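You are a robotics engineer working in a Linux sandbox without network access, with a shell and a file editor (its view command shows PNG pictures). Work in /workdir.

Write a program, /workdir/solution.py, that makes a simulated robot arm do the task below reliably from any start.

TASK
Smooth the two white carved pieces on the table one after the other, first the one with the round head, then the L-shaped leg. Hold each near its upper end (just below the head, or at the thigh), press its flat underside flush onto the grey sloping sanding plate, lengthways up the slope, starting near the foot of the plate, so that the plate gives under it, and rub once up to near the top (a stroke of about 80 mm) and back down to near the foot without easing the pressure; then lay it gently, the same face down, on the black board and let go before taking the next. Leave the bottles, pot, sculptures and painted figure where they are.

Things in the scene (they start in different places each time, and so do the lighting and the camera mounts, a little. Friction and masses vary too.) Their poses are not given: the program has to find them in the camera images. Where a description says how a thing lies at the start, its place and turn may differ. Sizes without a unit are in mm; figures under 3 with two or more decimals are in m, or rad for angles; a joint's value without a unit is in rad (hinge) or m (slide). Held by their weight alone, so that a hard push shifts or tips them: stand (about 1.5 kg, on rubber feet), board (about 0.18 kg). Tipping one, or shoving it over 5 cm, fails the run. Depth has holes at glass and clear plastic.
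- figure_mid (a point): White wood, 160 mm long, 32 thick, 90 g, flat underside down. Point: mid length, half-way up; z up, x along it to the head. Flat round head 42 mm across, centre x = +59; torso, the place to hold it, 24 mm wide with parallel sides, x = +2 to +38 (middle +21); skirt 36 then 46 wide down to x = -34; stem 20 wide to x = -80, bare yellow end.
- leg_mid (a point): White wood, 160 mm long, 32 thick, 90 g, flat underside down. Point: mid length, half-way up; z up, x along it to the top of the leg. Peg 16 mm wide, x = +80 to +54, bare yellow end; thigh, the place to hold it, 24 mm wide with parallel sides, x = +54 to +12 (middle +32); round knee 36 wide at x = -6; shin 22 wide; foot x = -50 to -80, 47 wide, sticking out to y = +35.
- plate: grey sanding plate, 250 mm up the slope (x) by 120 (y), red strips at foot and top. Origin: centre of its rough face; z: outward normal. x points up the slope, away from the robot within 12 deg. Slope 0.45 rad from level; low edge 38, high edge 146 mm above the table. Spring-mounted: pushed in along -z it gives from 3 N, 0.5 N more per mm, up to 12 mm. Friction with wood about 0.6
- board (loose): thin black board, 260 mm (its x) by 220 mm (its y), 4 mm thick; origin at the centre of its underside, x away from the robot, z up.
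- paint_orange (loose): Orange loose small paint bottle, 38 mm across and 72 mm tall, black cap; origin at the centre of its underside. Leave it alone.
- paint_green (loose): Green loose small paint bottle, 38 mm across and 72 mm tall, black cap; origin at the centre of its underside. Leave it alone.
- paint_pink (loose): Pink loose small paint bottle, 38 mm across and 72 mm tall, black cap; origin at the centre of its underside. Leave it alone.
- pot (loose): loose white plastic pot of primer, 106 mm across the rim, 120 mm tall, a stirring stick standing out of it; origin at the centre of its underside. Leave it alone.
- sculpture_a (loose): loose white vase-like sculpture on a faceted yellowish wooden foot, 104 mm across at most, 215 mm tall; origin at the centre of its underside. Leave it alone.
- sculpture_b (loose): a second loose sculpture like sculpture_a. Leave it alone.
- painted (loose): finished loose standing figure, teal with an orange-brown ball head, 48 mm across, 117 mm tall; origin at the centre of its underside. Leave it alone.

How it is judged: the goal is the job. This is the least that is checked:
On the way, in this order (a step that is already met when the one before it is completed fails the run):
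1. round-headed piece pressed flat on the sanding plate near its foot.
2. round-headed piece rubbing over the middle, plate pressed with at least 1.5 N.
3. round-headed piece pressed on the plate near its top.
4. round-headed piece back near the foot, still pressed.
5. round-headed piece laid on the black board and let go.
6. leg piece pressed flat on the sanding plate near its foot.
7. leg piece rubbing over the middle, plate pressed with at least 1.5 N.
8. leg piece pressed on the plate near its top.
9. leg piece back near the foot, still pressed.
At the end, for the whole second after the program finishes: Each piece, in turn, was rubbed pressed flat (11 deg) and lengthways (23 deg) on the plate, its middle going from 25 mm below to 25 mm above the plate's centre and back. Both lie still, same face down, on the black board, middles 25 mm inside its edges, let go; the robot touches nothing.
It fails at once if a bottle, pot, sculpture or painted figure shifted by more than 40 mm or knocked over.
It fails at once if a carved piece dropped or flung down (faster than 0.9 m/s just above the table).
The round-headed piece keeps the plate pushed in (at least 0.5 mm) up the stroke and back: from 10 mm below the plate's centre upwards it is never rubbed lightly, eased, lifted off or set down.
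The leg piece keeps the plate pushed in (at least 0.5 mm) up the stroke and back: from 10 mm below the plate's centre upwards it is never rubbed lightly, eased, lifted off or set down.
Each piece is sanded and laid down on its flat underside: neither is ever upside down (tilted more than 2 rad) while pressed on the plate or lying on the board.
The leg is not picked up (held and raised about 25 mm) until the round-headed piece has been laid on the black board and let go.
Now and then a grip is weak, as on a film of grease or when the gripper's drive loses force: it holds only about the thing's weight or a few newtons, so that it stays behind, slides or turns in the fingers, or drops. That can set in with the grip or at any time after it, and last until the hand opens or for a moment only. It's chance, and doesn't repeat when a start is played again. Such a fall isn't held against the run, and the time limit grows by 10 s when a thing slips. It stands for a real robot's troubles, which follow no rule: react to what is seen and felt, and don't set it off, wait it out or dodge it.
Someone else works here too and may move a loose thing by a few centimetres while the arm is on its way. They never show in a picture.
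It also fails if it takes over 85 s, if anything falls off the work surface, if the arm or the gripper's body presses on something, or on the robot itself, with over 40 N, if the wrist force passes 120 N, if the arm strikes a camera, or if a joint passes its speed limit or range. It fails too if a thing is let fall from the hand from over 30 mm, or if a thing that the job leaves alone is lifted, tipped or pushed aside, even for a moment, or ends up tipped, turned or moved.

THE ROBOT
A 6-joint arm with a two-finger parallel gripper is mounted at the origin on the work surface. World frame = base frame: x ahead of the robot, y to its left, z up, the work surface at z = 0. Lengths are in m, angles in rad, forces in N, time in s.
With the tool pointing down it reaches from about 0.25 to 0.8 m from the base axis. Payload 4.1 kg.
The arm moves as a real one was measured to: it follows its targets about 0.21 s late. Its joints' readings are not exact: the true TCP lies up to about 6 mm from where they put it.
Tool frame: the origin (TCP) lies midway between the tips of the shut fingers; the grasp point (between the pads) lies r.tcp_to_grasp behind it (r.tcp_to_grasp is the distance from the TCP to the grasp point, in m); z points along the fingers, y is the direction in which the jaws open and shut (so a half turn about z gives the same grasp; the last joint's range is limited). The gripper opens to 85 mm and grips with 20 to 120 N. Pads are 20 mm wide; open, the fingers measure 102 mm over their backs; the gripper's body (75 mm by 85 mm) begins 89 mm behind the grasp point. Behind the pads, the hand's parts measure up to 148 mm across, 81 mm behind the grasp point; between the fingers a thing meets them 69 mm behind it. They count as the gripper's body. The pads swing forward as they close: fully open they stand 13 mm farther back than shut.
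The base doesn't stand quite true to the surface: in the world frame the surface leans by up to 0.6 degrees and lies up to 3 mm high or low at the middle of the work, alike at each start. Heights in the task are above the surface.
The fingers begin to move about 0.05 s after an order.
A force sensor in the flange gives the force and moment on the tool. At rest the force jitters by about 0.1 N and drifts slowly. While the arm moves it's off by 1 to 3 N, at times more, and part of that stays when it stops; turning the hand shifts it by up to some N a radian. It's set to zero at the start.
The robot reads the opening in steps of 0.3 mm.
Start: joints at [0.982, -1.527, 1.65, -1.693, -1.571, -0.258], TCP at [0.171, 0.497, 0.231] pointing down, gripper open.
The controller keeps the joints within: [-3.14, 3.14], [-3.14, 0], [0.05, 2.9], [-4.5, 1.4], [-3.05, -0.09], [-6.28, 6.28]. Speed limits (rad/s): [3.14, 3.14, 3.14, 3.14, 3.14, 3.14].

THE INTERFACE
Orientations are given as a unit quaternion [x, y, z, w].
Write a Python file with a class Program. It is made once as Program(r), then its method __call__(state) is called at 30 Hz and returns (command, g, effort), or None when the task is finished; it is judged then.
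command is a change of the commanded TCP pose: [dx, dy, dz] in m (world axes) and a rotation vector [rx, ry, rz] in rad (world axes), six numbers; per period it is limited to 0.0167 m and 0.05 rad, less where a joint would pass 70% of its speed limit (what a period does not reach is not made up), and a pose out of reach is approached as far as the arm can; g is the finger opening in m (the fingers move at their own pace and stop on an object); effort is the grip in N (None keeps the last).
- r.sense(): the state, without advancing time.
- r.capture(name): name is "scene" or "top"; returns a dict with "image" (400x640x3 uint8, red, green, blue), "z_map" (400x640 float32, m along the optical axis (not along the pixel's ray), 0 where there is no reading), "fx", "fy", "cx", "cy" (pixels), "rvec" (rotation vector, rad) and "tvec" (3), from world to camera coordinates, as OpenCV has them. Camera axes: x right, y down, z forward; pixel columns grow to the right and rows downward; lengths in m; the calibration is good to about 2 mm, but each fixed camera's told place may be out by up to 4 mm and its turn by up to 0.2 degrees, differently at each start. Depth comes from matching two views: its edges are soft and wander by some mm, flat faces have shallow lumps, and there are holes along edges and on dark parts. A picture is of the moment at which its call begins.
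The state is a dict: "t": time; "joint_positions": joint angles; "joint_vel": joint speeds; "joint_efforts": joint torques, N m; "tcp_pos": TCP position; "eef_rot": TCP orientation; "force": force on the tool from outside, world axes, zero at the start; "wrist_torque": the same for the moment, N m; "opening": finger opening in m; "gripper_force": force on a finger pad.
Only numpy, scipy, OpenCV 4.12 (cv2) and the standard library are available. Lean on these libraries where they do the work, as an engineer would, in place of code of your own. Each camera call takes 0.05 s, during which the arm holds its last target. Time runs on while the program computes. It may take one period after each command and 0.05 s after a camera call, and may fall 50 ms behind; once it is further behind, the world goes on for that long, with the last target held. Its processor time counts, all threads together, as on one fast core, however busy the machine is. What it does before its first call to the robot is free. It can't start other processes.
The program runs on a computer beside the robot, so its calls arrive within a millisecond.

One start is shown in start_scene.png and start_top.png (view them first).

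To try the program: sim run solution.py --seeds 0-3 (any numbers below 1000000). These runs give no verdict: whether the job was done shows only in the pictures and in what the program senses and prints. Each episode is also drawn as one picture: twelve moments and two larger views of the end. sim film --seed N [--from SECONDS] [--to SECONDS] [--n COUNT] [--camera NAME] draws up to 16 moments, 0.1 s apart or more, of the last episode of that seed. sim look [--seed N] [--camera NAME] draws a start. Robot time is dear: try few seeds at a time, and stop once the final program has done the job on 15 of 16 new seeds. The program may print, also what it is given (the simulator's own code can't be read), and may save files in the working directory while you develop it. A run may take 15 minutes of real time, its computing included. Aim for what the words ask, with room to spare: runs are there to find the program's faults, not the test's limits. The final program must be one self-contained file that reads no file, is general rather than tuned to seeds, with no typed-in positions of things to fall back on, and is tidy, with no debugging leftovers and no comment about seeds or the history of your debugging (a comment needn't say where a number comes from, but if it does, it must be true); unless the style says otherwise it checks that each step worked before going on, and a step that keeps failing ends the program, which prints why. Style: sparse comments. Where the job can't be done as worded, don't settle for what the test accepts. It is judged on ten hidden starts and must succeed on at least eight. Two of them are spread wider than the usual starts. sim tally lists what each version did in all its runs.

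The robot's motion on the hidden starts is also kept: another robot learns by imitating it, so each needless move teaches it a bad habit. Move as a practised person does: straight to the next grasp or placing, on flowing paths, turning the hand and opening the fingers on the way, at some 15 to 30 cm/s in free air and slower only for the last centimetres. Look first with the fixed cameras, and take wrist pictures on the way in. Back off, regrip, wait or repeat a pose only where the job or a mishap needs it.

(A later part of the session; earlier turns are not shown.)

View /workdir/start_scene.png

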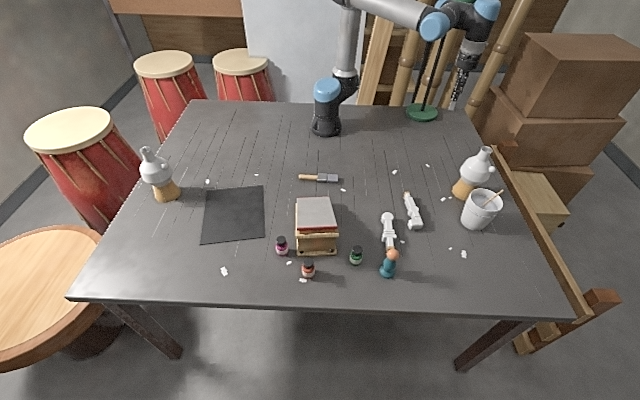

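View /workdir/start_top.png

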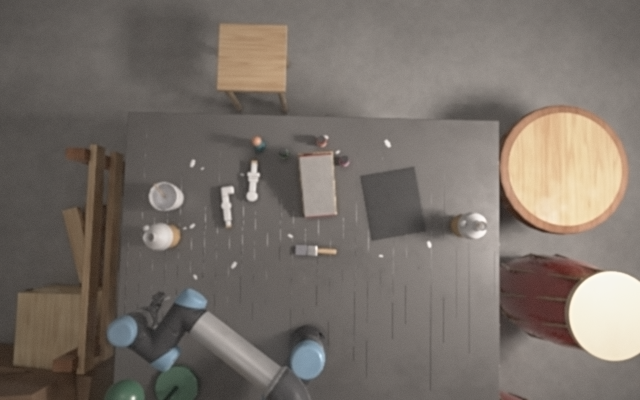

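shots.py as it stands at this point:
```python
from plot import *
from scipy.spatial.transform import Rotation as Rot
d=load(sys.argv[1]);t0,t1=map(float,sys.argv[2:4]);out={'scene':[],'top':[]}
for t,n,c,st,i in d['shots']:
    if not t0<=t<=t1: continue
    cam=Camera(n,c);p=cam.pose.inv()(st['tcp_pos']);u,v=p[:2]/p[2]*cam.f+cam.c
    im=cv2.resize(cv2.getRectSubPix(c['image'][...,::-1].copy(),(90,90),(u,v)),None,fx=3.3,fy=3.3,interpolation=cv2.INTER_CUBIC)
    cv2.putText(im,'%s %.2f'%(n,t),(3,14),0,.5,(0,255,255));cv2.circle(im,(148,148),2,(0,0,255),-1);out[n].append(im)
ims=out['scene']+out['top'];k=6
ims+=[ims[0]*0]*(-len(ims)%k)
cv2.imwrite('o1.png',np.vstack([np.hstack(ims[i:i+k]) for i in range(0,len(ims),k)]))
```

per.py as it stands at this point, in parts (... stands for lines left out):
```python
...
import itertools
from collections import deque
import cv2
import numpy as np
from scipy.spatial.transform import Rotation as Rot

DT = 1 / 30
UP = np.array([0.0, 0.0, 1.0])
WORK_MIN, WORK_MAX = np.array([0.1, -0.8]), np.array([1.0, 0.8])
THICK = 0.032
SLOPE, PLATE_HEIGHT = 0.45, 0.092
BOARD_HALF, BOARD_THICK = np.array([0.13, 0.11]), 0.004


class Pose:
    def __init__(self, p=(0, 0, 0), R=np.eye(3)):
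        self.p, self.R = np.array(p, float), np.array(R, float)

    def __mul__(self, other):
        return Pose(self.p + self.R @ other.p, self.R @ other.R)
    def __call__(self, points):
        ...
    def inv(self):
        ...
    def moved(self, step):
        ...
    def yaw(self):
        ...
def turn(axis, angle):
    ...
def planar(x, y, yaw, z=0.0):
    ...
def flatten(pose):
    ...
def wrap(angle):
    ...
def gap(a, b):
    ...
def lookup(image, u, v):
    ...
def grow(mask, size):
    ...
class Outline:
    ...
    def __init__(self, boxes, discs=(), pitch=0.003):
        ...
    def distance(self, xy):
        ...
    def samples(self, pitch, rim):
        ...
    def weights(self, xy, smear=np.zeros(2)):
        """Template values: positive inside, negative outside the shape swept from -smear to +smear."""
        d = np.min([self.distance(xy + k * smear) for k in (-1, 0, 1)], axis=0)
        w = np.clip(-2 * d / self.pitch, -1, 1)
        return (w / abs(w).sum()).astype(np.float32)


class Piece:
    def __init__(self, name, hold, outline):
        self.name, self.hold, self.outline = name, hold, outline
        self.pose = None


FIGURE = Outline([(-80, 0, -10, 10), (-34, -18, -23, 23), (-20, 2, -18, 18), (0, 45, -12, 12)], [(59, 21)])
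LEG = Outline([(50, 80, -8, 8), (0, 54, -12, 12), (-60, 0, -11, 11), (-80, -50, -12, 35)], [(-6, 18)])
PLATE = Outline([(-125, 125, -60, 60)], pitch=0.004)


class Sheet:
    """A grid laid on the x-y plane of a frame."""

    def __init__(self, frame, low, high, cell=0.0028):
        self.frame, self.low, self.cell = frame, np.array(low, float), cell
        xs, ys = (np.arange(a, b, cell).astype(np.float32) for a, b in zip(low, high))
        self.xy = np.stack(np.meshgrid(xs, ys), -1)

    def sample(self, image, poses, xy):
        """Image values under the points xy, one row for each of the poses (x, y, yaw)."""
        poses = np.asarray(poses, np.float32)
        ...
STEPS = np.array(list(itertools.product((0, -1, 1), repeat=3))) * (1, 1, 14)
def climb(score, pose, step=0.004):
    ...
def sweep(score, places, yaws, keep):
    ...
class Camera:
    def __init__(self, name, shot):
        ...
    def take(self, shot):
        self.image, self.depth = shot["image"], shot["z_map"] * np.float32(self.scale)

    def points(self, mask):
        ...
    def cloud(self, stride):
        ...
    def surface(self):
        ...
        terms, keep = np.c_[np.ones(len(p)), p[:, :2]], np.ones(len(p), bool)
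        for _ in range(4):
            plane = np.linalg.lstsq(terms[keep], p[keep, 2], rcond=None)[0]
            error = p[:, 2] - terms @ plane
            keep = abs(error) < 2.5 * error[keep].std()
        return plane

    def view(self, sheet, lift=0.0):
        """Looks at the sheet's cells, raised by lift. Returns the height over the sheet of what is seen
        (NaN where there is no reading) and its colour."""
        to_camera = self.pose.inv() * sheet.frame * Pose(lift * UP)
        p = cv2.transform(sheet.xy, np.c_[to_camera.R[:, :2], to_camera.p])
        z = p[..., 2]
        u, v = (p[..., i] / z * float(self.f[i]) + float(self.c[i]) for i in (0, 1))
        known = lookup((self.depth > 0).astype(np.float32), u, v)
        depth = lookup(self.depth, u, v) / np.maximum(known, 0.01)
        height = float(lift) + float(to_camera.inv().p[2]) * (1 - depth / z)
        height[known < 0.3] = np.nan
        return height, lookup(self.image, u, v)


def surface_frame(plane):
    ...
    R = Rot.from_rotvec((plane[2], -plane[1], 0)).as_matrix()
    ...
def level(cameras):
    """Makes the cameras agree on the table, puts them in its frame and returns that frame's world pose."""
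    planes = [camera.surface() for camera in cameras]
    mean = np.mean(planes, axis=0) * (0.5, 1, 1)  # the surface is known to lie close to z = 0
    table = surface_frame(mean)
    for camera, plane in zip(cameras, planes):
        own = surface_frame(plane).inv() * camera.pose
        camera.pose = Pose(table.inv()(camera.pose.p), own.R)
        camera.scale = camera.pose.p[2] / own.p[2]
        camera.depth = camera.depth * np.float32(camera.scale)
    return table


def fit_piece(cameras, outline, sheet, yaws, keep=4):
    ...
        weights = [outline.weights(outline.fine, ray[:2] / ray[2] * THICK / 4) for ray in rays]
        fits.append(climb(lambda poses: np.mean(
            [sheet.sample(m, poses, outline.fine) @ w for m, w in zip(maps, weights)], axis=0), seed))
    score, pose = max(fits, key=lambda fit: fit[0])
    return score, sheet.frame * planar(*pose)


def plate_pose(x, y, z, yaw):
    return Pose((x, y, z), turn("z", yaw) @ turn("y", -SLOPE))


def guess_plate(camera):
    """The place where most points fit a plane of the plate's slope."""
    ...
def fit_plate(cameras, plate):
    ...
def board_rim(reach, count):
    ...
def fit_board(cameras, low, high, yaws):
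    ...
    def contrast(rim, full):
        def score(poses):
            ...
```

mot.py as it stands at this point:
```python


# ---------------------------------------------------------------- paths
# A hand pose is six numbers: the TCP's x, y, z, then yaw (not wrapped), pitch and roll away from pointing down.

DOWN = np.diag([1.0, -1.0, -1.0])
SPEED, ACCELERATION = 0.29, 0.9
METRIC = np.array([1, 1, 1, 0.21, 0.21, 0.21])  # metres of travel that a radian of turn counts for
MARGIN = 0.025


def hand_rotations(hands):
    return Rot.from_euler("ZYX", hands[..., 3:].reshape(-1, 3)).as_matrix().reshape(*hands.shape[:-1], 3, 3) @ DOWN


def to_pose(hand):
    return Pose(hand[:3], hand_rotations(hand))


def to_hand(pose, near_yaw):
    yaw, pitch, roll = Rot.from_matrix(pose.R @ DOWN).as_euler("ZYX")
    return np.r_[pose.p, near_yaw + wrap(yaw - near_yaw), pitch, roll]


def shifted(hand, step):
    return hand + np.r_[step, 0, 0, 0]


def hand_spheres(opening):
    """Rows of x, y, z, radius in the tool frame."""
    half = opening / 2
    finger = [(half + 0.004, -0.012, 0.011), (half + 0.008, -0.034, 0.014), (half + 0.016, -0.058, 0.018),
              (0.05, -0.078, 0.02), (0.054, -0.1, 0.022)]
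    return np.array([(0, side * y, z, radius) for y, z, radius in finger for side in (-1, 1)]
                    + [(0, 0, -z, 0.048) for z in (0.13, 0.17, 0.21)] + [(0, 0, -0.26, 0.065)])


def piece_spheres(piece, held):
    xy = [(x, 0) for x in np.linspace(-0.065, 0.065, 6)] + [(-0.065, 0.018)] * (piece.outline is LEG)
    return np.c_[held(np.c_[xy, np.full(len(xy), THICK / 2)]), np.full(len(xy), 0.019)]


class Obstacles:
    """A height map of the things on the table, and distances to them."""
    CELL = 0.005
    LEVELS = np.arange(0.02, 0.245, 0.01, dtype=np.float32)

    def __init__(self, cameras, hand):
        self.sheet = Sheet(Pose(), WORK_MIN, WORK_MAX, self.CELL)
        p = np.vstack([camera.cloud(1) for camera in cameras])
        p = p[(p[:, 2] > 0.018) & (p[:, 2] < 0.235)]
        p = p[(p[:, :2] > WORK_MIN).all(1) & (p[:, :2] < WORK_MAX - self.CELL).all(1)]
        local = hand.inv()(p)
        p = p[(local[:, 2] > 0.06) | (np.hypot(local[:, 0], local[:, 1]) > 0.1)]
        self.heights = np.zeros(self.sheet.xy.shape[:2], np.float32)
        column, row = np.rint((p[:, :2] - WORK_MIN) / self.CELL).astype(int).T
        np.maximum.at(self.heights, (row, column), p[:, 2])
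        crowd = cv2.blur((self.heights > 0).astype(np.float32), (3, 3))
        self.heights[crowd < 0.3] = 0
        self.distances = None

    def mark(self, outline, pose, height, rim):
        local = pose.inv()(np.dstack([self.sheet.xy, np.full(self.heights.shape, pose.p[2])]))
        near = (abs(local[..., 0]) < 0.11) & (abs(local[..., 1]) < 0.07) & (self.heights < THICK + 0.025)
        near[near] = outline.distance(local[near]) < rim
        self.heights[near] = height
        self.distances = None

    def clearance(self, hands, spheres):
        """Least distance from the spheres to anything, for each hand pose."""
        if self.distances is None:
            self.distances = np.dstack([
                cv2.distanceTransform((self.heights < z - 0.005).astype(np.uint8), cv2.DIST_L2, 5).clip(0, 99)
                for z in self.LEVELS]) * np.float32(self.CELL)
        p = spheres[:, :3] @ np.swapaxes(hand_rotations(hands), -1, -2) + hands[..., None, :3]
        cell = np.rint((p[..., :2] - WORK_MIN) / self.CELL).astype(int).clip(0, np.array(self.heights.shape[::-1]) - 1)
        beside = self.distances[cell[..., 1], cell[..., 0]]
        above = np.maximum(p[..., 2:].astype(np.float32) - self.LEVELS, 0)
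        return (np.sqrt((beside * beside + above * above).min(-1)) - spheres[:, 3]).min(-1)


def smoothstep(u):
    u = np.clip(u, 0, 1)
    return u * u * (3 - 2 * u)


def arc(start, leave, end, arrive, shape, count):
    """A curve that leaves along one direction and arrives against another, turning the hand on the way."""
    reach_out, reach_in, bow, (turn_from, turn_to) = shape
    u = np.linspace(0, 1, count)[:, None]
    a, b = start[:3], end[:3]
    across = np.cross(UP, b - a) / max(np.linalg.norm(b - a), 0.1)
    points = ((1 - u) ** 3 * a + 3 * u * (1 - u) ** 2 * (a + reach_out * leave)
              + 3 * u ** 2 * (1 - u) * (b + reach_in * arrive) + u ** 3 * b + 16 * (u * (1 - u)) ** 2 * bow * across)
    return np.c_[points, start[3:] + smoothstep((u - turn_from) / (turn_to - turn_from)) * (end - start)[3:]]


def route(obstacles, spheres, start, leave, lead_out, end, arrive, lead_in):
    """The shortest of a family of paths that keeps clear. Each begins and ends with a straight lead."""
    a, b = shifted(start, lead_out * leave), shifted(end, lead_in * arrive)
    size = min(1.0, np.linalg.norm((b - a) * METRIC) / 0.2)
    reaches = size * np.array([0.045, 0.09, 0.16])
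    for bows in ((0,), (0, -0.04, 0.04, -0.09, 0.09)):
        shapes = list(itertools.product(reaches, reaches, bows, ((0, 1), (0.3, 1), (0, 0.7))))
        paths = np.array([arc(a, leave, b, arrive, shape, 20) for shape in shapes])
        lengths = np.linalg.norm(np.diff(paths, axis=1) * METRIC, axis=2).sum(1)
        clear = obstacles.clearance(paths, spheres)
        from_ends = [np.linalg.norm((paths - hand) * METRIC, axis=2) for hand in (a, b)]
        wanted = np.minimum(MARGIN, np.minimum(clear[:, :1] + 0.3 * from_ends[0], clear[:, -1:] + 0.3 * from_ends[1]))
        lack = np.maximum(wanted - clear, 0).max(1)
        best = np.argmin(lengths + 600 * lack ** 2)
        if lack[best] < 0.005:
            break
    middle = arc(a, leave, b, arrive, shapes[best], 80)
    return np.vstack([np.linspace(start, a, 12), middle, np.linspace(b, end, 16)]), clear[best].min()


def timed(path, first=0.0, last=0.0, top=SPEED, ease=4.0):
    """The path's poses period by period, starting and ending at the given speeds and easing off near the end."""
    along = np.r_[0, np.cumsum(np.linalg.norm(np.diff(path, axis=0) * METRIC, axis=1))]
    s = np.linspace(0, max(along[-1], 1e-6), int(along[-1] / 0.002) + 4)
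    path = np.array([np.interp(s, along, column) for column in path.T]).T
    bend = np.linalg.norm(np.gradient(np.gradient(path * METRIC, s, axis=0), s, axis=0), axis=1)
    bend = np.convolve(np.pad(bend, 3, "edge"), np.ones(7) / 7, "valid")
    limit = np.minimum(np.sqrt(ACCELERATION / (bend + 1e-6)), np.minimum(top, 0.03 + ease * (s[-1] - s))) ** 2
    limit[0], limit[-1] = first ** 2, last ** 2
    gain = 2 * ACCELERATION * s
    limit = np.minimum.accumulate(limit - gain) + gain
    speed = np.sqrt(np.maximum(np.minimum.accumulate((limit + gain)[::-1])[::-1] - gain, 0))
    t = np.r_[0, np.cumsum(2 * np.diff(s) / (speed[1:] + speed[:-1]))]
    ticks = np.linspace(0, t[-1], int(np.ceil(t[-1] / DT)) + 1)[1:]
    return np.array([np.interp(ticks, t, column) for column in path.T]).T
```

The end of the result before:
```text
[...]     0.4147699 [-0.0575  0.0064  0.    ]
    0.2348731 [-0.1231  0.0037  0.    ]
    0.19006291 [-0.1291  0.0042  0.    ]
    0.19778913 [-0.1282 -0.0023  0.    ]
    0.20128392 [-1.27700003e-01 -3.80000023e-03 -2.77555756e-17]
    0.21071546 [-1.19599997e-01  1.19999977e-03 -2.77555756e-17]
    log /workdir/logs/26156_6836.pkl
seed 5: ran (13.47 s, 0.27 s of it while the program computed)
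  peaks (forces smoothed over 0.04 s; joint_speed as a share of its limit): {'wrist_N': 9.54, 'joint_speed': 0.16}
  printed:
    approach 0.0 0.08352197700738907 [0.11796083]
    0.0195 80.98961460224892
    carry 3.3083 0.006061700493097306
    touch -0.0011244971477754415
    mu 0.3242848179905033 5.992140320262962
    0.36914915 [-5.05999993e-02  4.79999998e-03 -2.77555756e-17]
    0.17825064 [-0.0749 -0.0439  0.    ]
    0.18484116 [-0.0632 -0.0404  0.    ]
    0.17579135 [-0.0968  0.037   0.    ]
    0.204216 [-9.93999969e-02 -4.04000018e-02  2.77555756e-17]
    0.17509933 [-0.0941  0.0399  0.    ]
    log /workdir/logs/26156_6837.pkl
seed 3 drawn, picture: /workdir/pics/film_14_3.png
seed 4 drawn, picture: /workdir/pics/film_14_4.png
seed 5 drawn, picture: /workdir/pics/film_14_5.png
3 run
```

```bash
cd /workdir; python3 shots.py logs/26156_6836.pkl 11.5 25; mv o1.png o2.png; python3 shots.py logs/26156_6837.pkl 11 25; python3 -c "
import cv2,numpy as np
cv2.imwrite('o1.png',np.vstack([cv2.imread('o2.png'),cv2.imread('o1.png')]))"
```

View /workdir/o1.png

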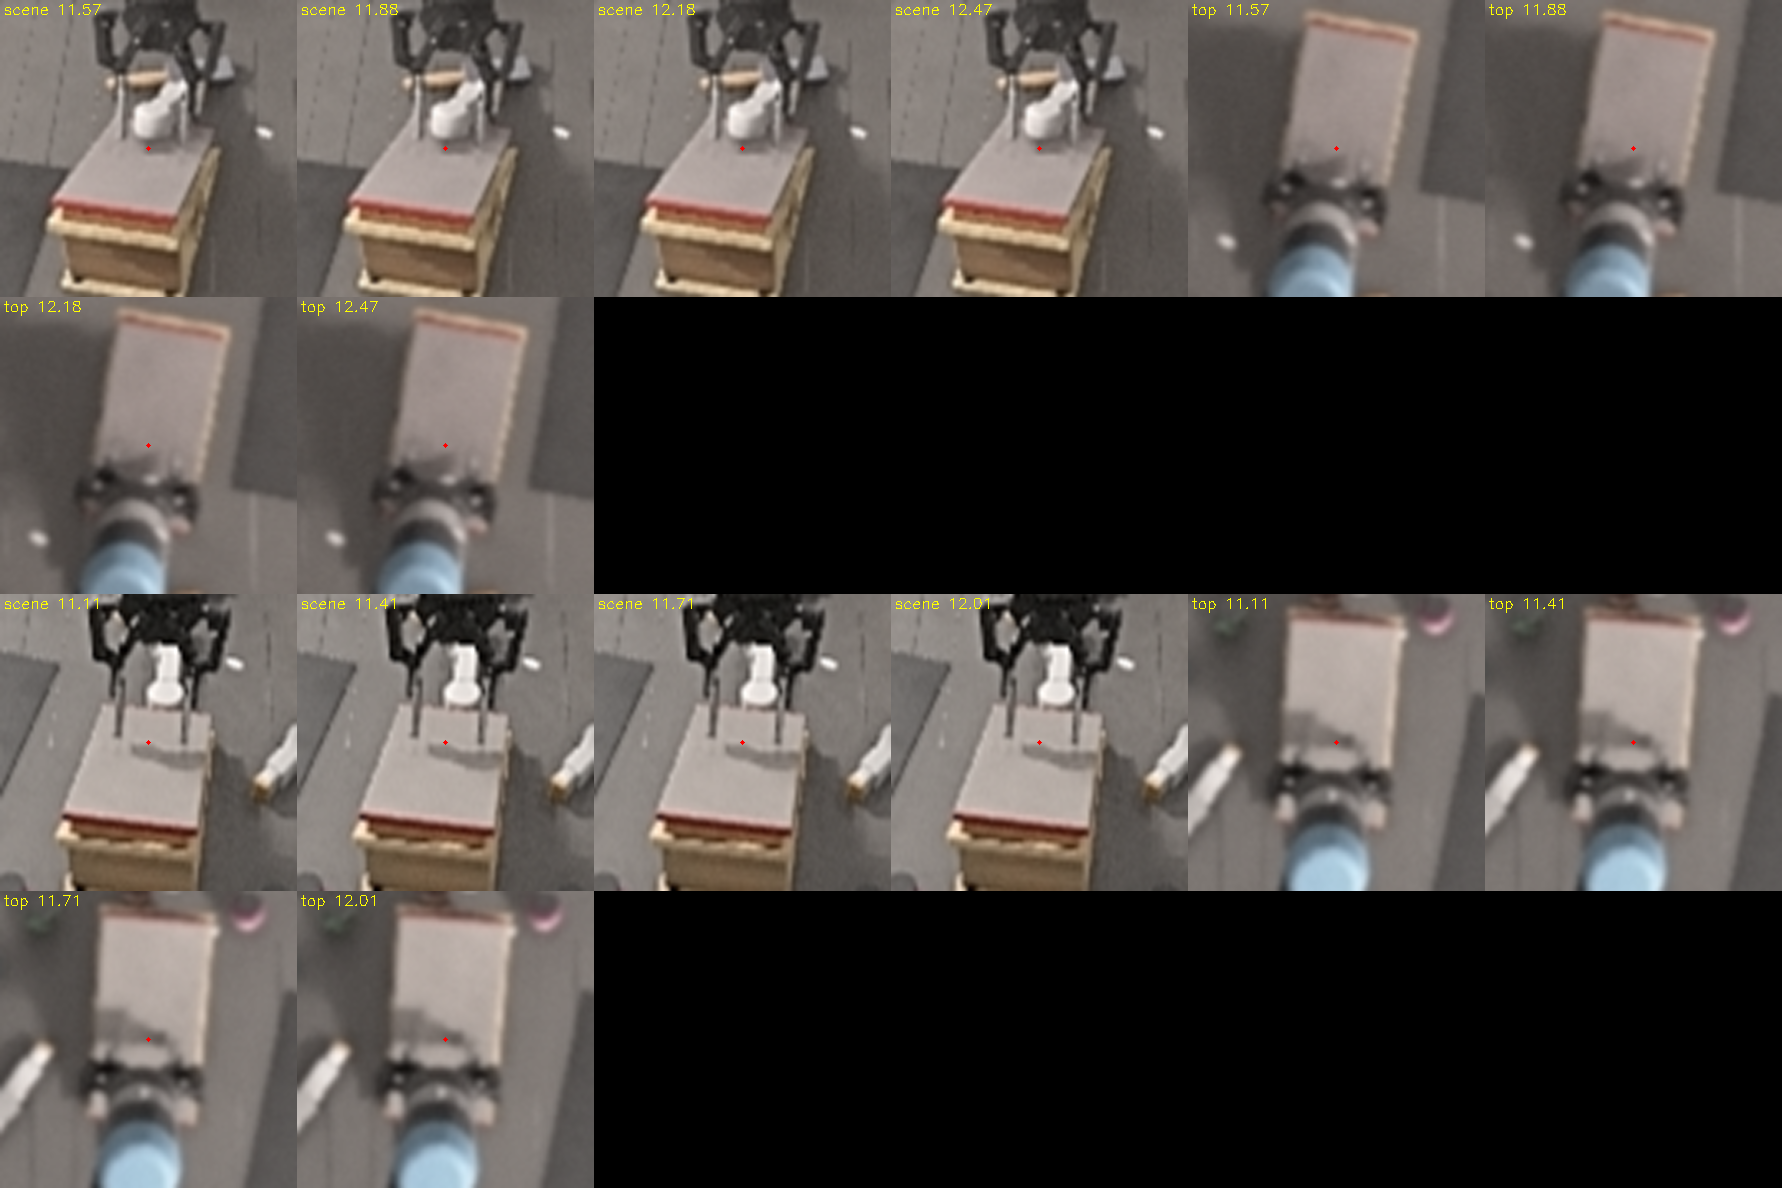

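```bash
cd /workdir; python3 - <<'E'
s=open('per.py').read()
s=s.replace('''class Piece:
    def __init__(self, name, hold, outline):
        self.name, self.hold, self.outline = name, hold, outline
        self.pose = None
''','''class Piece:
    def __init__(self, name, hold, outline):
        self.name, self.hold, self.outline = name, hold, outline
        self.pose, self.sanded = None, False
        grid = outline.samples(0.001, 0.002)
        rim = grid[abs(outline.distance(grid)) < 0.0006]
        rim = rim[np.unique(np.floor(rim / 0.008), axis=0, return_index=True)[1]]
        out = np.array([outline.distance(rim + d) - outline.distance(rim - d) for d in 0.002 * np.eye(2)]).T
        out /= np.linalg.norm(out, axis=1, keepdims=True) + 1e-9
        face = outline.samples(0.007, 0.03)
        face = face[outline.distance(face) < -0.003]
        self.skin = np.vstack([np.insert(xy, 2, z, 1) for xy, z in
                               ((rim, THICK / 4), (rim, 0.75 * THICK), (face, 0), (face, THICK))])
        normals = np.vstack([np.insert(out, 2, 0, 1)] * 2 + [np.tile(n, (len(face), 1)) for n in (-UP, UP)])
        self.probes = np.vstack([self.skin - 0.004 * normals, self.skin + 0.004 * normals]).astype(np.float32)
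''')
s=s.replace('''        self.image, self.depth = shot["image"], shot["z_map"] * np.float32(self.scale)
''','''        self.image, self.depth = shot["image"], shot["z_map"] * np.float32(self.scale)
        self.smooth = cv2.medianBlur(self.depth, 3)
''')
s=s.replace('''        camera.depth = camera.depth * np.float32(camera.scale)
''','''        camera.take({"image": camera.image, "z_map": camera.depth})
''')
s=s.replace('''    def view(self, sheet''','''    def behind(self, points):
        """How far each point lies behind the surface seen in its direction."""
        p = cv2.transform(points, np.c_[self.pose.inv().R, self.pose.inv().p])
        u, v = (p[..., i] / p[..., 2] * float(self.f[i]) + float(self.c[i]) for i in (0, 1))
        return p[..., 2] - lookup(self.smooth, u, v)

    def view(self, sheet''')
s=s.replace('''def plate_pose(''','''def fit_solid(cameras, obstacles, piece, seeds, frame, freedoms, keep):
    """Fits a piece in any attitude. Seeds are its rotations and positions in the frame; freedoms says which of
    x, y, z and the turns about the frame's axes may vary. Returns the best score and pose."""
    def score(R, p):
        points = piece.probes @ np.swapaxes(frame.R @ R, 1, 2).astype(np.float32) + frame(p)[:, None].astype(np.float32)
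        inner = np.split(points, 2, axis=1)[0]
        new = inner[..., 2] > obstacles.height_at(inner)
        total = 0
        for camera in cameras:
            within, without = np.split(np.clip(camera.behind(points) / 0.008 + 0.5, 0, 1), 2, axis=1)
            total = total + ((within - without) * new - 0.7 * (1 - within)).mean(1)
        return total / len(cameras)

    moves = np.vstack([np.zeros(6), np.eye(6)[freedoms], -np.eye(6)[freedoms]])
    R, p = seeds
    best = np.argsort(-score(R, p))[:keep]
    R, p, size, rows = R[best], p[best], np.full(len(best), 0.005), np.arange(len(best))
    for _ in range(22):
        steps = size[:, None, None] * moves
        spin = Rot.from_rotvec(steps[..., 3:].reshape(-1, 3) / 0.05).as_matrix().reshape(len(R), -1, 3, 3)
        tried_R = spin @ R[:, None]
        tried_p = p[:, None] + steps[..., :3] + (R[:, None] - tried_R) @ (UP * THICK / 2)
        values = score(tried_R.reshape(-1, 3, 3), tried_p.reshape(-1, 3)).reshape(len(R), -1)
        choice = values.argmax(1)
        R, p, size = tried_R[rows, choice], tried_p[rows, choice], np.where(choice == 0, size / 2, size)
        if size.max() < 0.0005:
            break
    best = values.max(1).argmax()
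    return values[best].max(), Pose(p[best], R[best])


def fit_held(camera, obstacles, piece, hand, held):
    """Where the piece sits in the hand: it can slide between the pads and swing about them."""
    pad = -PAD_REACH * UP
    swings = Rot.from_euler("y", np.arange(-8, 9) * 0.21).as_matrix()
    slides = np.array(list(itertools.product((0, -0.012, 0.012), (0,), (0, -0.008, 0.008, 0.018))))
    R = np.repeat(swings @ held.R, len(slides), axis=0)
    p = ((pad + swings @ (held.p - pad))[:, None] + slides).reshape(-1, 3)
    return fit_solid([camera], obstacles, piece, (R, p), hand, [0, 1, 2, 4], 3)


def fit_fallen(cameras, obstacles, piece, hand):
    """Looks for a piece in any attitude among the points that stand out from the known things."""
    p = np.vstack([camera.cloud(1) for camera in cameras])
    p = p[(p > (*WORK_MIN, 0.017)).all(1) & (p < (*WORK_MAX, 0.19)).all(1)]
    p = p[(p[:, 2] > obstacles.height_at(p) + 0.012) & ~near_hand(p, hand)]
    row, column = obstacles.cells(p)
    counts = np.zeros(obstacles.heights.shape, np.float32)
    np.add.at(counts, (row, column), 1)
    labels = cv2.connectedComponents(grow(cv2.blur(counts, (3, 3)) > 0.8, 5).astype(np.uint8))[1][row, column]
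    sizes = np.bincount(labels, minlength=2)
    fits = [(0.0, None)]
    for label in 1 + np.argsort(-sizes[1:])[:3]:
        if sizes[label] < 60:
            break
        cluster = p[labels == label]
        axis = np.linalg.eigh(np.cov(cluster.T))[1][:, 2]
        middle = cluster.mean(0) - 0.01 * UP
        R = Rot.from_euler("ZYX", [(np.arctan2(s * axis[1], s * axis[0]), -np.arcsin(s * axis[2]), roll)
                                   for s in (1, -1) for roll in np.arange(8) * np.pi / 4]).as_matrix()
        places = np.vstack([middle + along * axis - R[:, :, 2] * THICK / 2 for along in (-0.02, 0, 0.02)])
        fits.append(fit_solid(cameras, obstacles, piece, (np.tile(R, (3, 1, 1)), places), Pose(), list(range(6)), 14))
    return max(fits, key=lambda fit: fit[0])


def near_hand(points, hand):
    local = hand.inv()(points)
    return (local[:, 2] < 0.02) & (np.hypot(local[:, 0], local[:, 1]) < np.clip(0.05 - local[:, 2], 0, 0.11))


def plate_pose(''')
s=s.replace("BOARD_THICK = np.array([0.13, 0.11]), 0.004\n","BOARD_THICK = np.array([0.13, 0.11]), 0.004\nPAD_REACH = 0.011  # from the middle of the gripped patch to the TCP\n")
open('per.py','w').write(s)
s=open('mot.py').read()
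a=s.index("class Obstacles");b=s.index("def smoothstep")
s=s[:a]+'''class Obstacles:
    """A height map of the things on the table, and distances to them."""
    CELL = 0.005
    LEVELS = np.arange(0.02, 0.245, 0.01, dtype=np.float32)

    def __init__(self, cameras, hand):
        self.sheet = Sheet(Pose(), WORK_MIN, WORK_MAX, self.CELL)
        p = np.vstack([camera.cloud(1) for camera in cameras])
        p = p[(p > (*WORK_MIN, 0.016)).all(1) & (p < (*WORK_MAX, 0.235)).all(1)]
        p = p[~near_hand(p, hand)]
        self.heights = np.zeros(self.sheet.xy.shape[:2], np.float32)
        np.maximum.at(self.heights, self.cells(p), p[:, 2])
        self.heights[cv2.blur((self.heights > 0).astype(np.float32), (3, 3)) < 0.3] = 0
        self.heights = cv2.morphologyEx(self.heights, cv2.MORPH_CLOSE, np.ones((3, 3)))
        self.distances = None

    def cells(self, points):
        return tuple(((points[..., i] - float(WORK_MIN[i])) / self.CELL + 0.5).astype(np.int32).clip(0, size - 1)
                     for i, size in zip((1, 0), self.heights.shape))

    def height_at(self, points):
        return np.maximum(self.heights[self.cells(points)], 0.008)

    def mark(self, piece, present):
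        """Enters a piece that lies flat, or takes it out."""
        local = piece.pose.inv()(np.insert(self.sheet.xy, 2, piece.pose.p[2], 2))
        near = (abs(local[..., 0]) < 0.11) & (abs(local[..., 1]) < 0.07) & (self.heights < THICK + 0.025)
        near[near] = piece.outline.distance(local[near]) < (0.003 if present else 0.018)
        self.heights[near] = (THICK + BOARD_THICK) * present
        self.distances = None

    def clearance(self, hands, spheres):
        """Least distance from the spheres to anything, for each hand pose."""
        if self.distances is None:
            self.distances = np.dstack([
                cv2.distanceTransform((self.heights < z - 0.005).astype(np.uint8), cv2.DIST_L2, 5).clip(0, 99)
                for z in self.LEVELS]) * np.float32(self.CELL)
        p = spheres[:, :3] @ np.swapaxes(hand_rotations(hands), -1, -2) + hands[..., None, :3]
        beside = self.distances[self.cells(p)]
        above = np.maximum(p[..., 2:].astype(np.float32) - self.LEVELS, 0)
        return (np.sqrt((beside * beside + above * above).min(-1)) - spheres[:, 3]).min(-1)


'''+s[b:]
open('mot.py','w').write(s)
E
cat > t3.py <<'E'
import sys,time,pickle
exec(open('per.py').read()+open('mot.py').read())
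np.set_printoptions(precision=1,suppress=True,linewidth=170)
def setup(f):
    d=pickle.load(open(f,'rb'))
    cams=[Camera(n,c) for t,n,c,st,i in d['shots'][:2]];T=level(cams)
    tcp=lambda st:T.inv()*Pose(st['tcp_pos'],Rot.from_quat(st['eef_rot']).as_matrix())
    P=[Piece('f',.022,FIGURE),Piece('l',.032,LEG)]
    for p in P: p.pose=fit_piece(cams,p.outline,Sheet(Pose(),WORK_MIN,WORK_MAX),np.arange(0,6.28,.2))[1]
    ob=Obstacles(cams,tcp(d['shots'][0][3]))
    return d,cams,tcp,P,ob
if __name__=='__main__':
  for f in sys.argv[1:]:
    d,cams,tcp,P,ob=setup(f);print(f,len(P[0].skin),len(P[1].skin))
    k=-1;last=None
    for t,n,c,st,i in d['shots'][2:]:
        cams[n=='top'].take(c)
        note=d['log'][min(i,len(d['log'])-1)-1]['note']
        if st['opening']>.03:
            if n=='top':
                t0=time.process_time();s,p=fit_fallen(cams,ob,P[k],tcp(st))
                print('fallen',round(s,2),p and (p.p*1e3,Rot.from_matrix(p.R).as_euler('ZYX',True)),time.process_time()-t0)
            continue
        if n!='scene':continue
        if note=='close': k+=1;held=tcp(st).inv()*P[k].pose;ob.mark(P[k],False)
        t0=time.process_time()
        s,h=fit_held(cams[0],ob,P[k],tcp(st),held)
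        e=held.inv()*h
        print(round(t,2),note,round(s,2),(e([P[k].hold,0,.016])-[P[k].hold,0,.016])*1e3,np.degrees(Rot.from_matrix(e.R).as_rotvec()[1]).round(1),round((time.process_time()-t0)*1e3))
E
export OMP_NUM_THREADS=1 OPENBLAS_NUM_THREADS=1; python3 t3.py logs/*.pkl
```

```text
logs/25930_2402.pkl 204 206
3.14 close 0.34 [1.1 6.6 0.5] -1.3 6
4.21 carry 0.43 [-0.6  5.  -2. ] 0.7 7
5.28 carry 0.24 [-3.1  5.  -0.3] 0.0 5
6.34 carry 0.29 [-6.3  4.4  0.7] 1.4 6
7.31 press 0.22 [-14.8   5.   -0. ] 0.0 5
8.54 rub 0.26 [-7.6  2.5  1.4] 6.1 6
9.78 rub 0.23 [-6.4  0.   6. ] 11.3 5
17.84 close 0.27 [ 2.9 -2.2  0. ] 0.0 7
18.57 carry 0.37 [-0.9 -1.9 -1.5] 0.4 6
19.27 carry 0.22 [-5.6  5.  -1.6] 0.0 5
19.98 carry 0.32 [ 1.7  3.1 -0.2] 1.4 7
20.98 press 0.23 [ 3.8  2.5 -1.2] 0.0 6
22.21 rub 0.2 [ 1.3  3.1 -1.9] 0.0 6
23.44 rub 0.22 [-0.   4.9  0. ] 1.1 6
fallen 0.25 (array([ 569.5, -427.3,   19.3]), array([-0.6,  2.2, 83.1])) 0.16149802400000002
logs/25931_2401.pkl 204 206
4.08 close 0.28 [5.  3.1 0. ] 0.0 6
5.01 carry 0.35 [ 5.1  4.8 -0. ] 3.4 6
5.91 carry 0.39 [16.1  5.  -0.5] 1.4 6
6.81 carry 0.33 [ 1.2 10.6 -0.5] 1.4 5
7.81 press 0.35 [-6.3 10.  -1. ] 2.5 6
9.04 rub 0.36 [-3.1  9.4  0. ] 0.0 5
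10.28 rub 0.35 [ 5.5  8.1 -0.7] 1.8 8
19.01 close 0.37 [-3.8  2.2  0.3] -0.2 8
20.21 carry 0.18 [6.  3.8 8.2] 94.8 4
21.38 carry 0.23 [-12.4   0.   23.5] 94.3 5
22.54 carry 0.34 [-4.9  6.2 -5.8] -1.3 6
23.07 press 0.36 [ 0.6  7.5 -6.1] -1.3 7
24.31 rub 0.34 [-8.3  6.2 -6.5] 0.6 6
25.54 rub 0.31 [-10.2   5.   -4.1] -2.5 5
fallen 0.23 (array([ 608.6, -252. ,   16.9]), array([-3. , 12.1, 88.9])) 0.16141346300000015
logs/26156_6836.pkl 204 206
4.11 close 0.24 [-0.3 -3.8  0.2] 5.2 7
4.91 carry 0.31 [-1.1 -2.5 -2.7] -2.9 7
5.71 carry 0.36 [  4.4  -3.1 -18.1] -28.4 6
6.47 carry 0.3 [-7.5  5.6  0.4] 0.7 5
7.58 press 0.3 [-2.   5.9  4.1] 3.2 6
8.81 rub 0.29 [0.5 4.4 5.9] 4.9 7
10.04 rub 0.25 [-3.3  4.4  5. ] 1.4 8
fallen 0.14 (array([ 98.8, 118.1, 131.2]), array([-106.7,   10.7,   48.6])) 0.08021391899999997
fallen 0.17 (array([ 68.7, 108. , 158.6]), array([ 68.8, -10.1,  92.6])) 0.07815905900000009
fallen 0.11 (array([ 98.3, 109. , 169.9]), array([-107.2,   27. ,  124.1])) 0.0798425920000001
fallen 0.21 (array([ 96.5,  95.1, 154.5]), array([ 68.6, -11.2, -89.8])) 0.08079705100000001
fallen 0.21 (array([ 67. , 111. , 163.7]), array([ 73.2, -19.1,  77.1])) 0.07728192899999997
fallen 0.19 (array([ 70.2, 119.7, 171.8]), array([-110.3,   15.8,  -87.4])) 0.07878908000000018
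logs/26156_6837.pkl 204 206
3.31 close 0.34 [ 4.5  9.4 19.7] 88.5 7
4.24 carry 0.4 [ 1.6  4.4 -1.2] 0.7 6
5.17 carry 0.26 [-0.7  1.9 -1.3] 0.0 6
6.08 carry 0.34 [-2.2  2.5  0.1] -0.2 5
7.11 press 0.34 [-0.6  3.1 -0.6] 1.4 5
8.34 rub 0.32 [-0.2  2.8 -0.8] 0.5 7
9.57 rub 0.34 [-0.5  2.8 -1. ] 2.5 6
fallen 0.19 (array([ 70.4, 140.4, 195.9]), array([ 86.8,  72.3, 105.7])) 0.08179148199999986
fallen 0.1 (array([104.5, 171.9, 173.9]), array([-105.5,   63.8,   76.8])) 0.12043697199999981
fallen 0.11 (array([477.5,  -0.7,  30.3]), array([-179.2,    2.7,  171.4])) 0.12991557799999986
fallen 0.1 (array([478.4,   4.8,  -1.3]), array([-179.3,   -3.3,   -5.1])) 0.12050322199999997
fallen 0.18 (array([ 69.6, 151.7, 191. ]), array([69.5, 80. , 66.6])) 0.1258038749999999
fallen 0.12 (array([ 74.4, 181.4, 184.7]), array([-110.5,   74.6, -112.1])) 0.12460775600000007
```

```bash
cd /workdir; cat > t4.py <<'E'
from t3 import *
ims=[]
for f,ts in (('logs/25930_2402.pkl',(4.21,7.31,9.78,20.98)),('logs/26156_6836.pkl',(5.71,8.81)),('logs/25931_2401.pkl',(21.38,23.07))):
    d,cams,tcp,P,ob=setup(f)
    for t,n,c,st,i in d['shots'][2:]:
        if n=='scene' and min(abs(t-np.array(ts)))<.01:
            cam=cams[0];cam.take(c);h=tcp(st);p=cam.pose.inv()(h.p);u,v=(p[:2]/p[2]*cam.f+cam.c).astype(int)
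            sl=np.s_[v-40:v+25,u-35:u+35]
            z=cv2.applyColorMap(np.clip((cam.depth[sl]-p[2]+.12)/.3*255,0,255).astype('u1'),cv2.COLORMAP_TURBO);z[cam.depth[sl]==0]=0
            ims.append(cv2.resize(np.vstack([c['image'][sl][...,::-1],z]),None,fx=6,fy=6,interpolation=0))
cv2.imwrite('o1.png',np.vstack([np.hstack(ims[:4]),np.hstack(ims[4:])]))
E
python3 t4.py
```

View /workdir/o1.png

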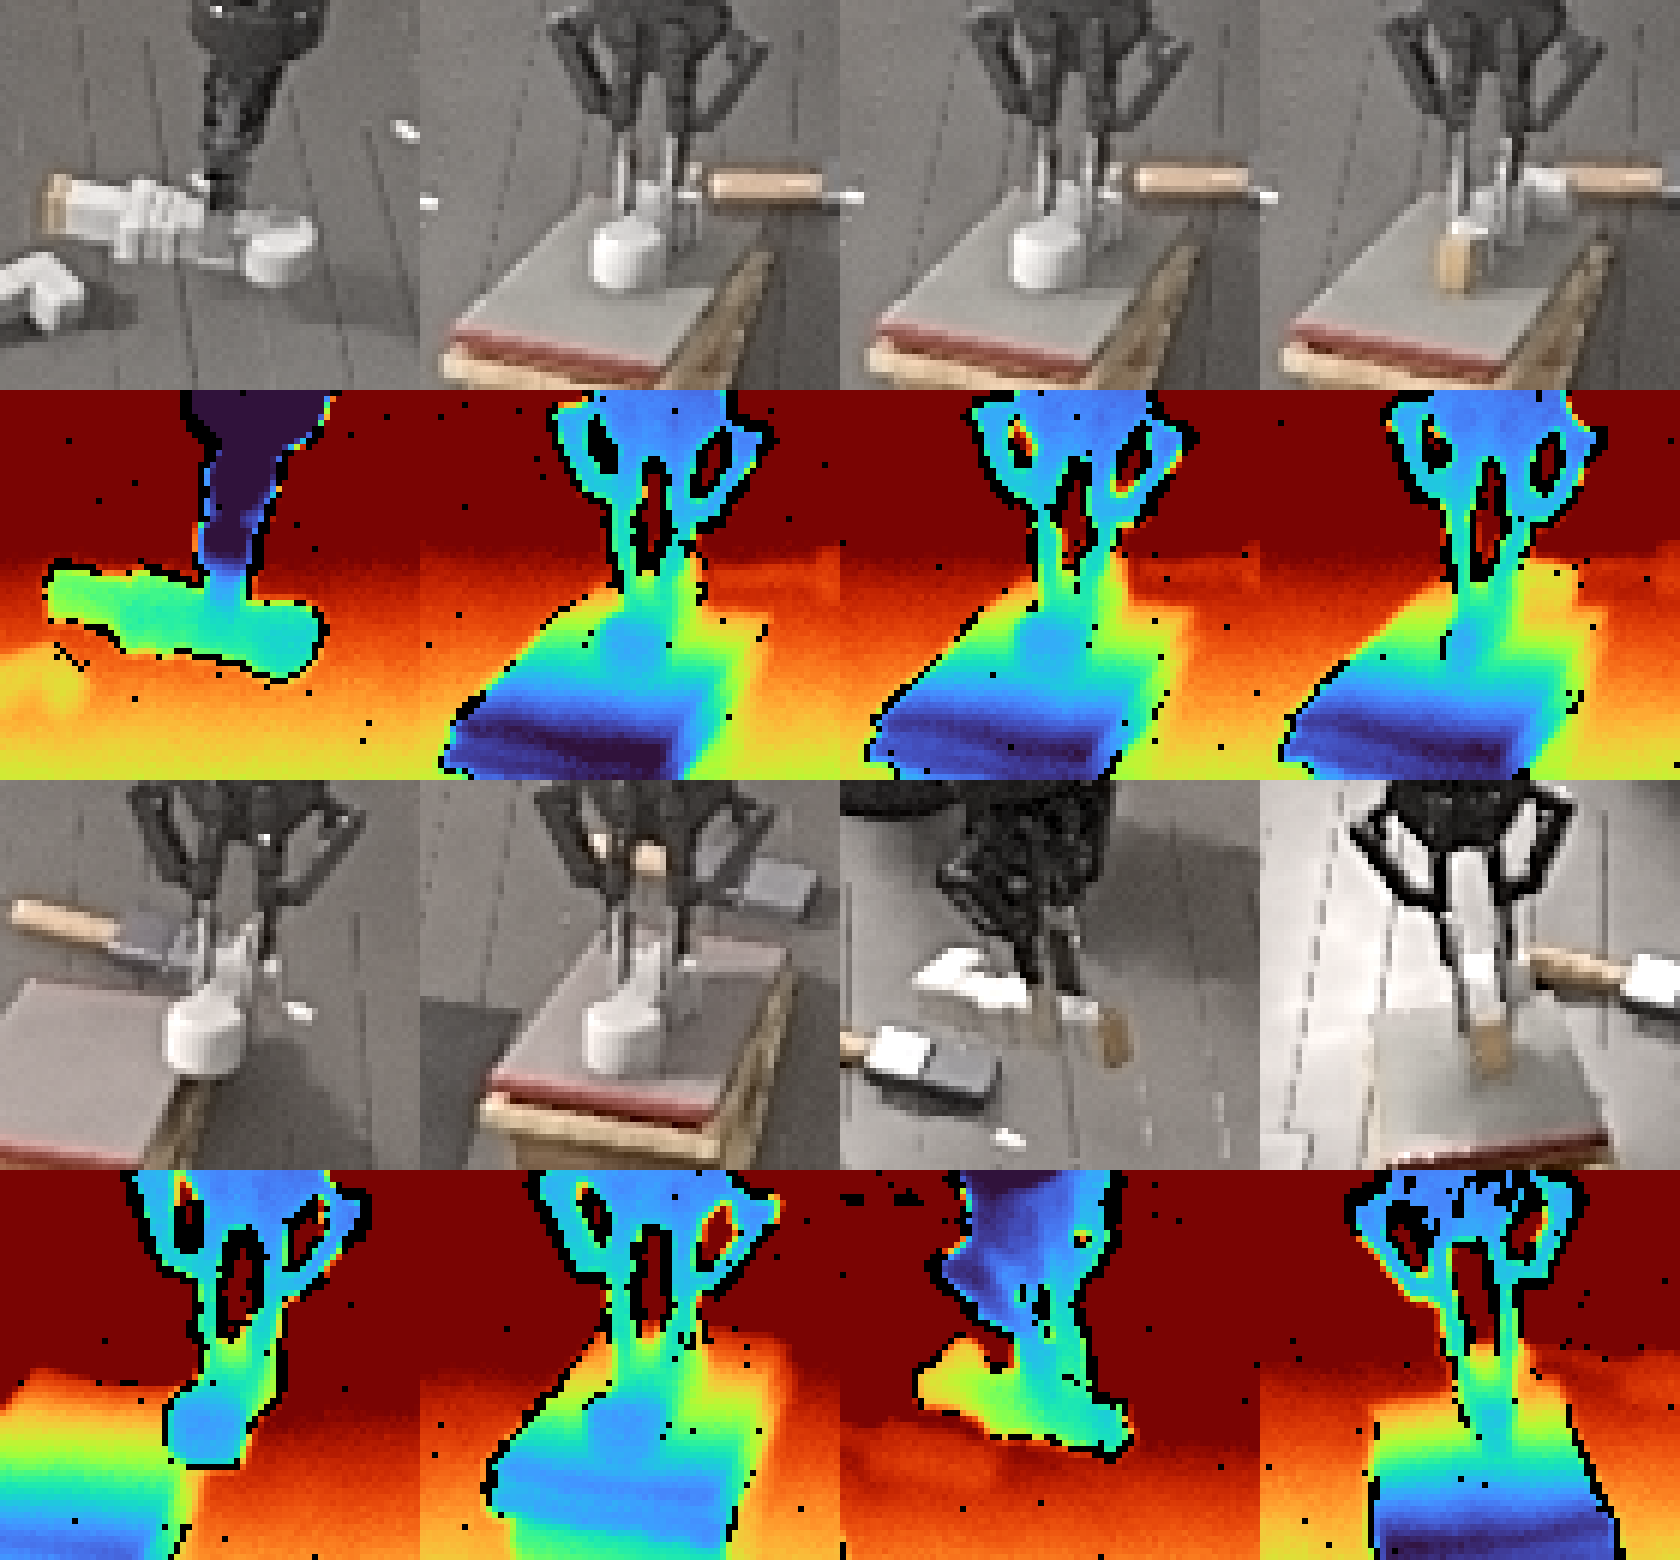

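```bash
cd /workdir; python3 - <<'E'
s=open('per.py').read()
s=s.replace('''        self.smooth = cv2.medianBlur(self.depth, 3)
''','''        self.smooth = cv2.medianBlur(self.depth, 3)
        grey = cv2.cvtColor(self.image, cv2.COLOR_RGB2GRAY).astype(np.float32)
        self.pale = np.clip((grey / np.median(grey[150:250:4, 160:480:4]) - 0.75) * 4, 0, 1)
''')
s=s.replace('''seen in its direction."""''','''seen in its direction, and how pale that surface is."""''')
s=s.replace("return p[..., 2] - lookup(self.smooth, u, v)","return p[..., 2] - lookup(self.smooth, u, v), lookup(self.pale, u, v)")
s=s.replace('''        new = inner[..., 2] > obstacles.height_at(inner)
        total = 0
        for camera in cameras:
            within, without = np.split(np.clip(camera.behind(points) / 0.008 + 0.5, 0, 1), 2, axis=1)
            total = total + ((within - without) * new - 0.7 * (1 - within)).mean(1)
        return total / len(cameras)
''','''        above = inner[..., 2] - obstacles.height_at(inner)
        total = 0
        for camera in cameras:
            depth, pale = camera.behind(points)
            within, without = np.split(np.clip(depth / 0.008 + 0.5, 0, 1), 2, axis=1)
            seen = (within - without) * pale[:, :len(piece.skin)] * (above > 0.006)
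            total = total + (seen - 0.7 * (1 - within)).mean(1)
        return total / len(cameras) - np.clip(-above / 0.01 - 1.5, 0, 1).mean(1)
''')
s=s.replace('''    swings = Rot.from_euler("y", np.arange(-8, 9) * 0.21).as_matrix()
''','''    swings = Rot.from_rotvec(np.outer(np.arange(-12, 3) * 0.18, held.R[:, 1])).as_matrix()
''')
s=s.replace("def fit_held(camera,","def fit_held(cameras,").replace("fit_solid([camera], obstacles, piece, (R, p), hand, [0, 1, 2, 4], 3)","fit_solid(cameras, obstacles, piece, (R, p), hand, [0, 1, 2, 4], 4)")
s=s.replace("slides = np.array(list(itertools.product((0, -0.012, 0.012), (0,), (0, -0.008, 0.008, 0.018))))","slides = np.array(list(itertools.product((0, -0.012, 0.012), (-0.004, 0.004), (0, -0.008, 0.008))))")
s=s.replace("    p = p[(p > (*WORK_MIN, 0.017)).all(1) & (p < (*WORK_MAX, 0.19)).all(1)]\n    p = p[(p[:, 2] > obstacles.height_at(p) + 0.012) & ~near_hand(p, hand)]","    p = p[(p > (*WORK_MIN, 0.017)).all(1) & (p < (*WORK_MAX, 0.19)).all(1)]\n    p = p[(p[:, 2] > obstacles.height_at(p) + 0.012) & ~near_hand(p, hand) & (np.hypot(p[:, 0], p[:, 1]) > 0.25)]")
open('per.py','w').write(s)
s=open('mot.py').read()
s=s.replace("np.maximum(self.heights[self.cells(points)], 0.008)","self.heights[self.cells(points)]")
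open('mot.py','w').write(s)
s=open('t3.py').read()
s=s.replace("if n!='scene':continue","if n=='scene':st0=st;continue\n        st=st0")
s=s.replace("""s,h=fit_held(cams[0],ob,P[k],tcp(st),held)
        e=held.inv()*h
        print(round(t,2),note,round(s,2),(e([P[k].hold,0,.016])-[P[k].hold,0,.016])*1e3,np.degrees(Rot.from_matrix(e.R).as_rotvec()[1]).round(1),round((time.process_time()-t0)*1e3))""",
"""o=[]
        for cc in (cams[:1],cams):
          s,h=fit_held(cc,ob,P[k],tcp(st),held)
          e=held.inv()*h
          o+=[round(s,2),(e([P[k].hold,0,.016])-[P[k].hold,0,.016])*1e3,np.degrees(Rot.from_matrix(e.R).as_rotvec()[1]).round(1),'   |']
        print(round(t,2),note,*o,round((time.process_time()-t0)*1e3))""")
open('t3.py','w').write(s)
E
export OMP_NUM_THREADS=1 OPENBLAS_NUM_THREADS=1; python3 t3.py logs/*.pkl
```

```text
logs/25930_2402.pkl 204 206
3.14 close 0.37 [ 1.4  6.7 -0.8] -0.4    | 0.23 [ 0.9  7.1 -0.8] -0.7    | 24
4.21 carry 0.42 [-0.8  4.6 -1.8] 0.7    | 0.25 [-1.2  6.5 -2.4] -0.4    | 22
5.28 carry 0.24 [-5.7  5.2 -1.3] 0.0    | 0.14 [-3.7  4.9 -8.1] -10.0    | 18
6.34 carry 0.29 [-7.6  4.   0.7] 2.1    | 0.16 [-9.2  4.6  0.1] 2.9    | 21
7.31 press 0.2 [-11.4   3.4   5.6] 10.3    | 0.14 [-4.5  4.6  0.6] 5.0    | 23
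8.54 rub 0.24 [-11.    1.5   1.4] 5.3    | 0.15 [-6.5  2.8  1.8] 6.0    | 23
9.78 rub 0.2 [-8.2  1.5  5.6] 9.2    | 0.13 [-13.7   4.   -0.6] 0.0    | 20
17.84 close 0.25 [ 0.3 -3.4 -1.9] 0.0    | 0.13 [ 1.7 -4.  -1.6] 0.0    | 21
18.57 carry 0.3 [-1.2 -2.1 -1.8] 0.4    | 0.16 [-0.2 -2.7 -1.8] 0.4    | 21
19.27 carry 0.18 [ 3.  -0.3  2.7] 1.7    | 0.1 [-1.  -2.7 -0.2] 11.0    | 20
19.98 carry 0.29 [2.2 3.4 0.1] 1.4    | 0.17 [-2.4  4.  -1.7] 1.4    | 22
20.98 press 0.22 [-1.8  2.8 -0.4] -1.4    | 0.12 [ 2.1  4.  -0.8] -1.4    | 24
22.21 rub 0.19 [ 0.8  3.4 -1.9] 0.0    | 0.11 [ 1.6  4.  -1.6] 0.0    | 23
23.44 rub 0.19 [1.7 4.9 0. ] 0.0    | 0.11 [ 1.3  5.6 -1.9] 1.4    | 23
fallen 0.22 (array([ 567.3, -429.1,   17.5]), array([ 4.8, -1.9, 73.7])) 0.14683749300000004
logs/25931_2401.pkl 204 206
4.08 close 0.27 [ 4.1  3.4 -0.2] 1.4    | 0.14 [ 2.3  4.2 -0.4] 1.4    | 22
5.01 carry 0.3 [5.7 4.3 0.6] 5.0    | 0.15 [6.6 4.  1.2] 4.6    | 23
5.91 carry 0.35 [11.4  2.8  0.8] 2.1    | 0.19 [7.  1.7 0.8] 2.9    | 24
6.81 carry 0.32 [ 1.7 10.6 -0.4] 1.4    | 0.22 [ 3.7 10.3 -0.9] 1.4    | 24
7.81 press 0.33 [ 3.6  9.2 -0.2] 1.1    | 0.22 [ 4.2 10.4 -0.5] 1.4    | 24
9.04 rub 0.32 [0.4 9.  0.3] 0.3    | 0.2 [ 2.   9.5 -0. ] 0.0    | 23
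10.28 rub 0.31 [ 3.4  9.  -1.5] 1.4    | 0.2 [ 2.6  9.5 -1.2] 1.4    | 24
19.01 close 0.32 [-3.6  3.4 -0.9] -0.7    | 0.23 [-4.2  3.4 -1.1] -0.4    | 24
20.21 carry 0.33 [-0.3  6.5 -8.7] -2.4    | 0.27 [ -5.4   8.4 -10.8] -2.9    | 25
21.38 carry 0.35 [-8.3  6.5 -5.1] -5.7    | 0.2 [-4.6  6.5 -7.2] -3.9    | 26
22.54 carry 0.3 [-6.3  5.9 -6. ] -1.4    | 0.18 [-10.    9.   -8.3] -1.7    | 25
23.07 press 0.23 [-4.5  7.1 -6.9] -0.4    | 0.12 [-9.2  9.6 -7.5] -1.4    | 29
24.31 rub 0.23 [-7.4  5.8 -4.7] -1.4    | 0.12 [-15.7   6.5  -5.2] -1.9    | 25
25.54 rub 0.23 [-9.8  4.1 -5.1] -0.7    | 0.12 [-12.6   9.3  -6.8] 1.7    | 27
fallen 0.19 (array([ 600.8, -362.6,    2.1]), array([-1.8, -1.1,  2.9])) 0.19730589099999984
logs/26156_6836.pkl 204 206
4.11 close 0.22 [ 0.9 -4.2 -0.8] 2.0    | 0.12 [ 0.1 -4.  -0. ] 4.0    | 24
4.91 carry 0.23 [-0.5 -3.7 -0.3] 0.0    | 0.15 [-0.3 -3.7 -0.1] -0.1    | 23
5.71 carry 0.32 [-1.3 -2.   3.9] 2.9    | 0.23 [-2.5 -2.8  4.2] 2.1    | 26
6.47 carry 0.31 [-7.   3.5  1.5] 1.3    | 0.21 [-3.1  4.1  1.6] 6.0    | 26
7.58 press 0.25 [-0.6  4.   4.1] 2.9    | 0.19 [-0.7  4.   3.6] 3.6    | 24
8.81 rub 0.28 [-0.6  4.3  6. ] 6.0    | 0.18 [1.8 4.  4.7] 6.9    | 23
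10.04 rub 0.22 [-3.1  3.4  4.6] 1.4    | 0.17 [-3.9  4.   4.2] 2.1    | 23
fallen 0.0 None 0.03278053500000011
fallen 0.0 None 0.03309001499999997
fallen 0.0 None 0.03289410500000001
fallen 0.0 None 0.032772995000000193
fallen 0.0 None 0.03404478599999994
fallen 0.0 None 0.032638045000000115
logs/26156_6837.pkl 204 206
3.31 close 0.34 [ 0.5  5.2 -1.5] 0.7    | 0.19 [-2.3  7.4 -1.3] 0.0    | 24
4.24 carry 0.38 [ 1.2  4.3 -1.2] 0.7    | 0.22 [ 0.6  4.6 -1.5] 0.7    | 22
5.17 carry 0.25 [1.4 6.6 2.2] 4.9    | 0.16 [2.2 1.2 0.1] 1.4    | 22
6.08 carry 0.33 [-2.8  2.4  0.1] -0.4    | 0.21 [-3.2  1.5 -2.2] 0.7    | 23
7.11 press 0.3 [1.7 3.1 0.1] 1.4    | 0.19 [-3.6  4.   0.2] 0.4    | 22
8.34 rub 0.29 [-0.1  2.8 -0. ] 0.0    | 0.2 [ 3.1  3.4 -0.7] 1.4    | 21
9.57 rub 0.3 [ 1.7  4.1 -0.3] 0.7    | 0.19 [-4.5  3.8 -0. ] 0.0    | 20
fallen 0.0 None 0.03201892399999995
fallen 0.11 (array([462.7,  -3.1,  18.3]), array([ -0.9, -13.7,  -1.5])) 0.08518311500000042
fallen 0.1 (array([455.8,  18.5,   4.9]), array([-12.1,  -0.1,  55.4])) 0.08694438000000027
fallen 0.1 (array([451.4,   2.1,  30.5]), array([  -5.6,    1.5, -177.9])) 0.08700791699999977
fallen 0.08 (array([452.8,  -0.2,  29.8]), array([  -2.4,   -0. , -173.6])) 0.08672689600000005
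fallen 0.1 (array([449.9,  -0.3,  29.9]), array([ -4.1,   1.2, 177.7])) 0.08519198699999997
```

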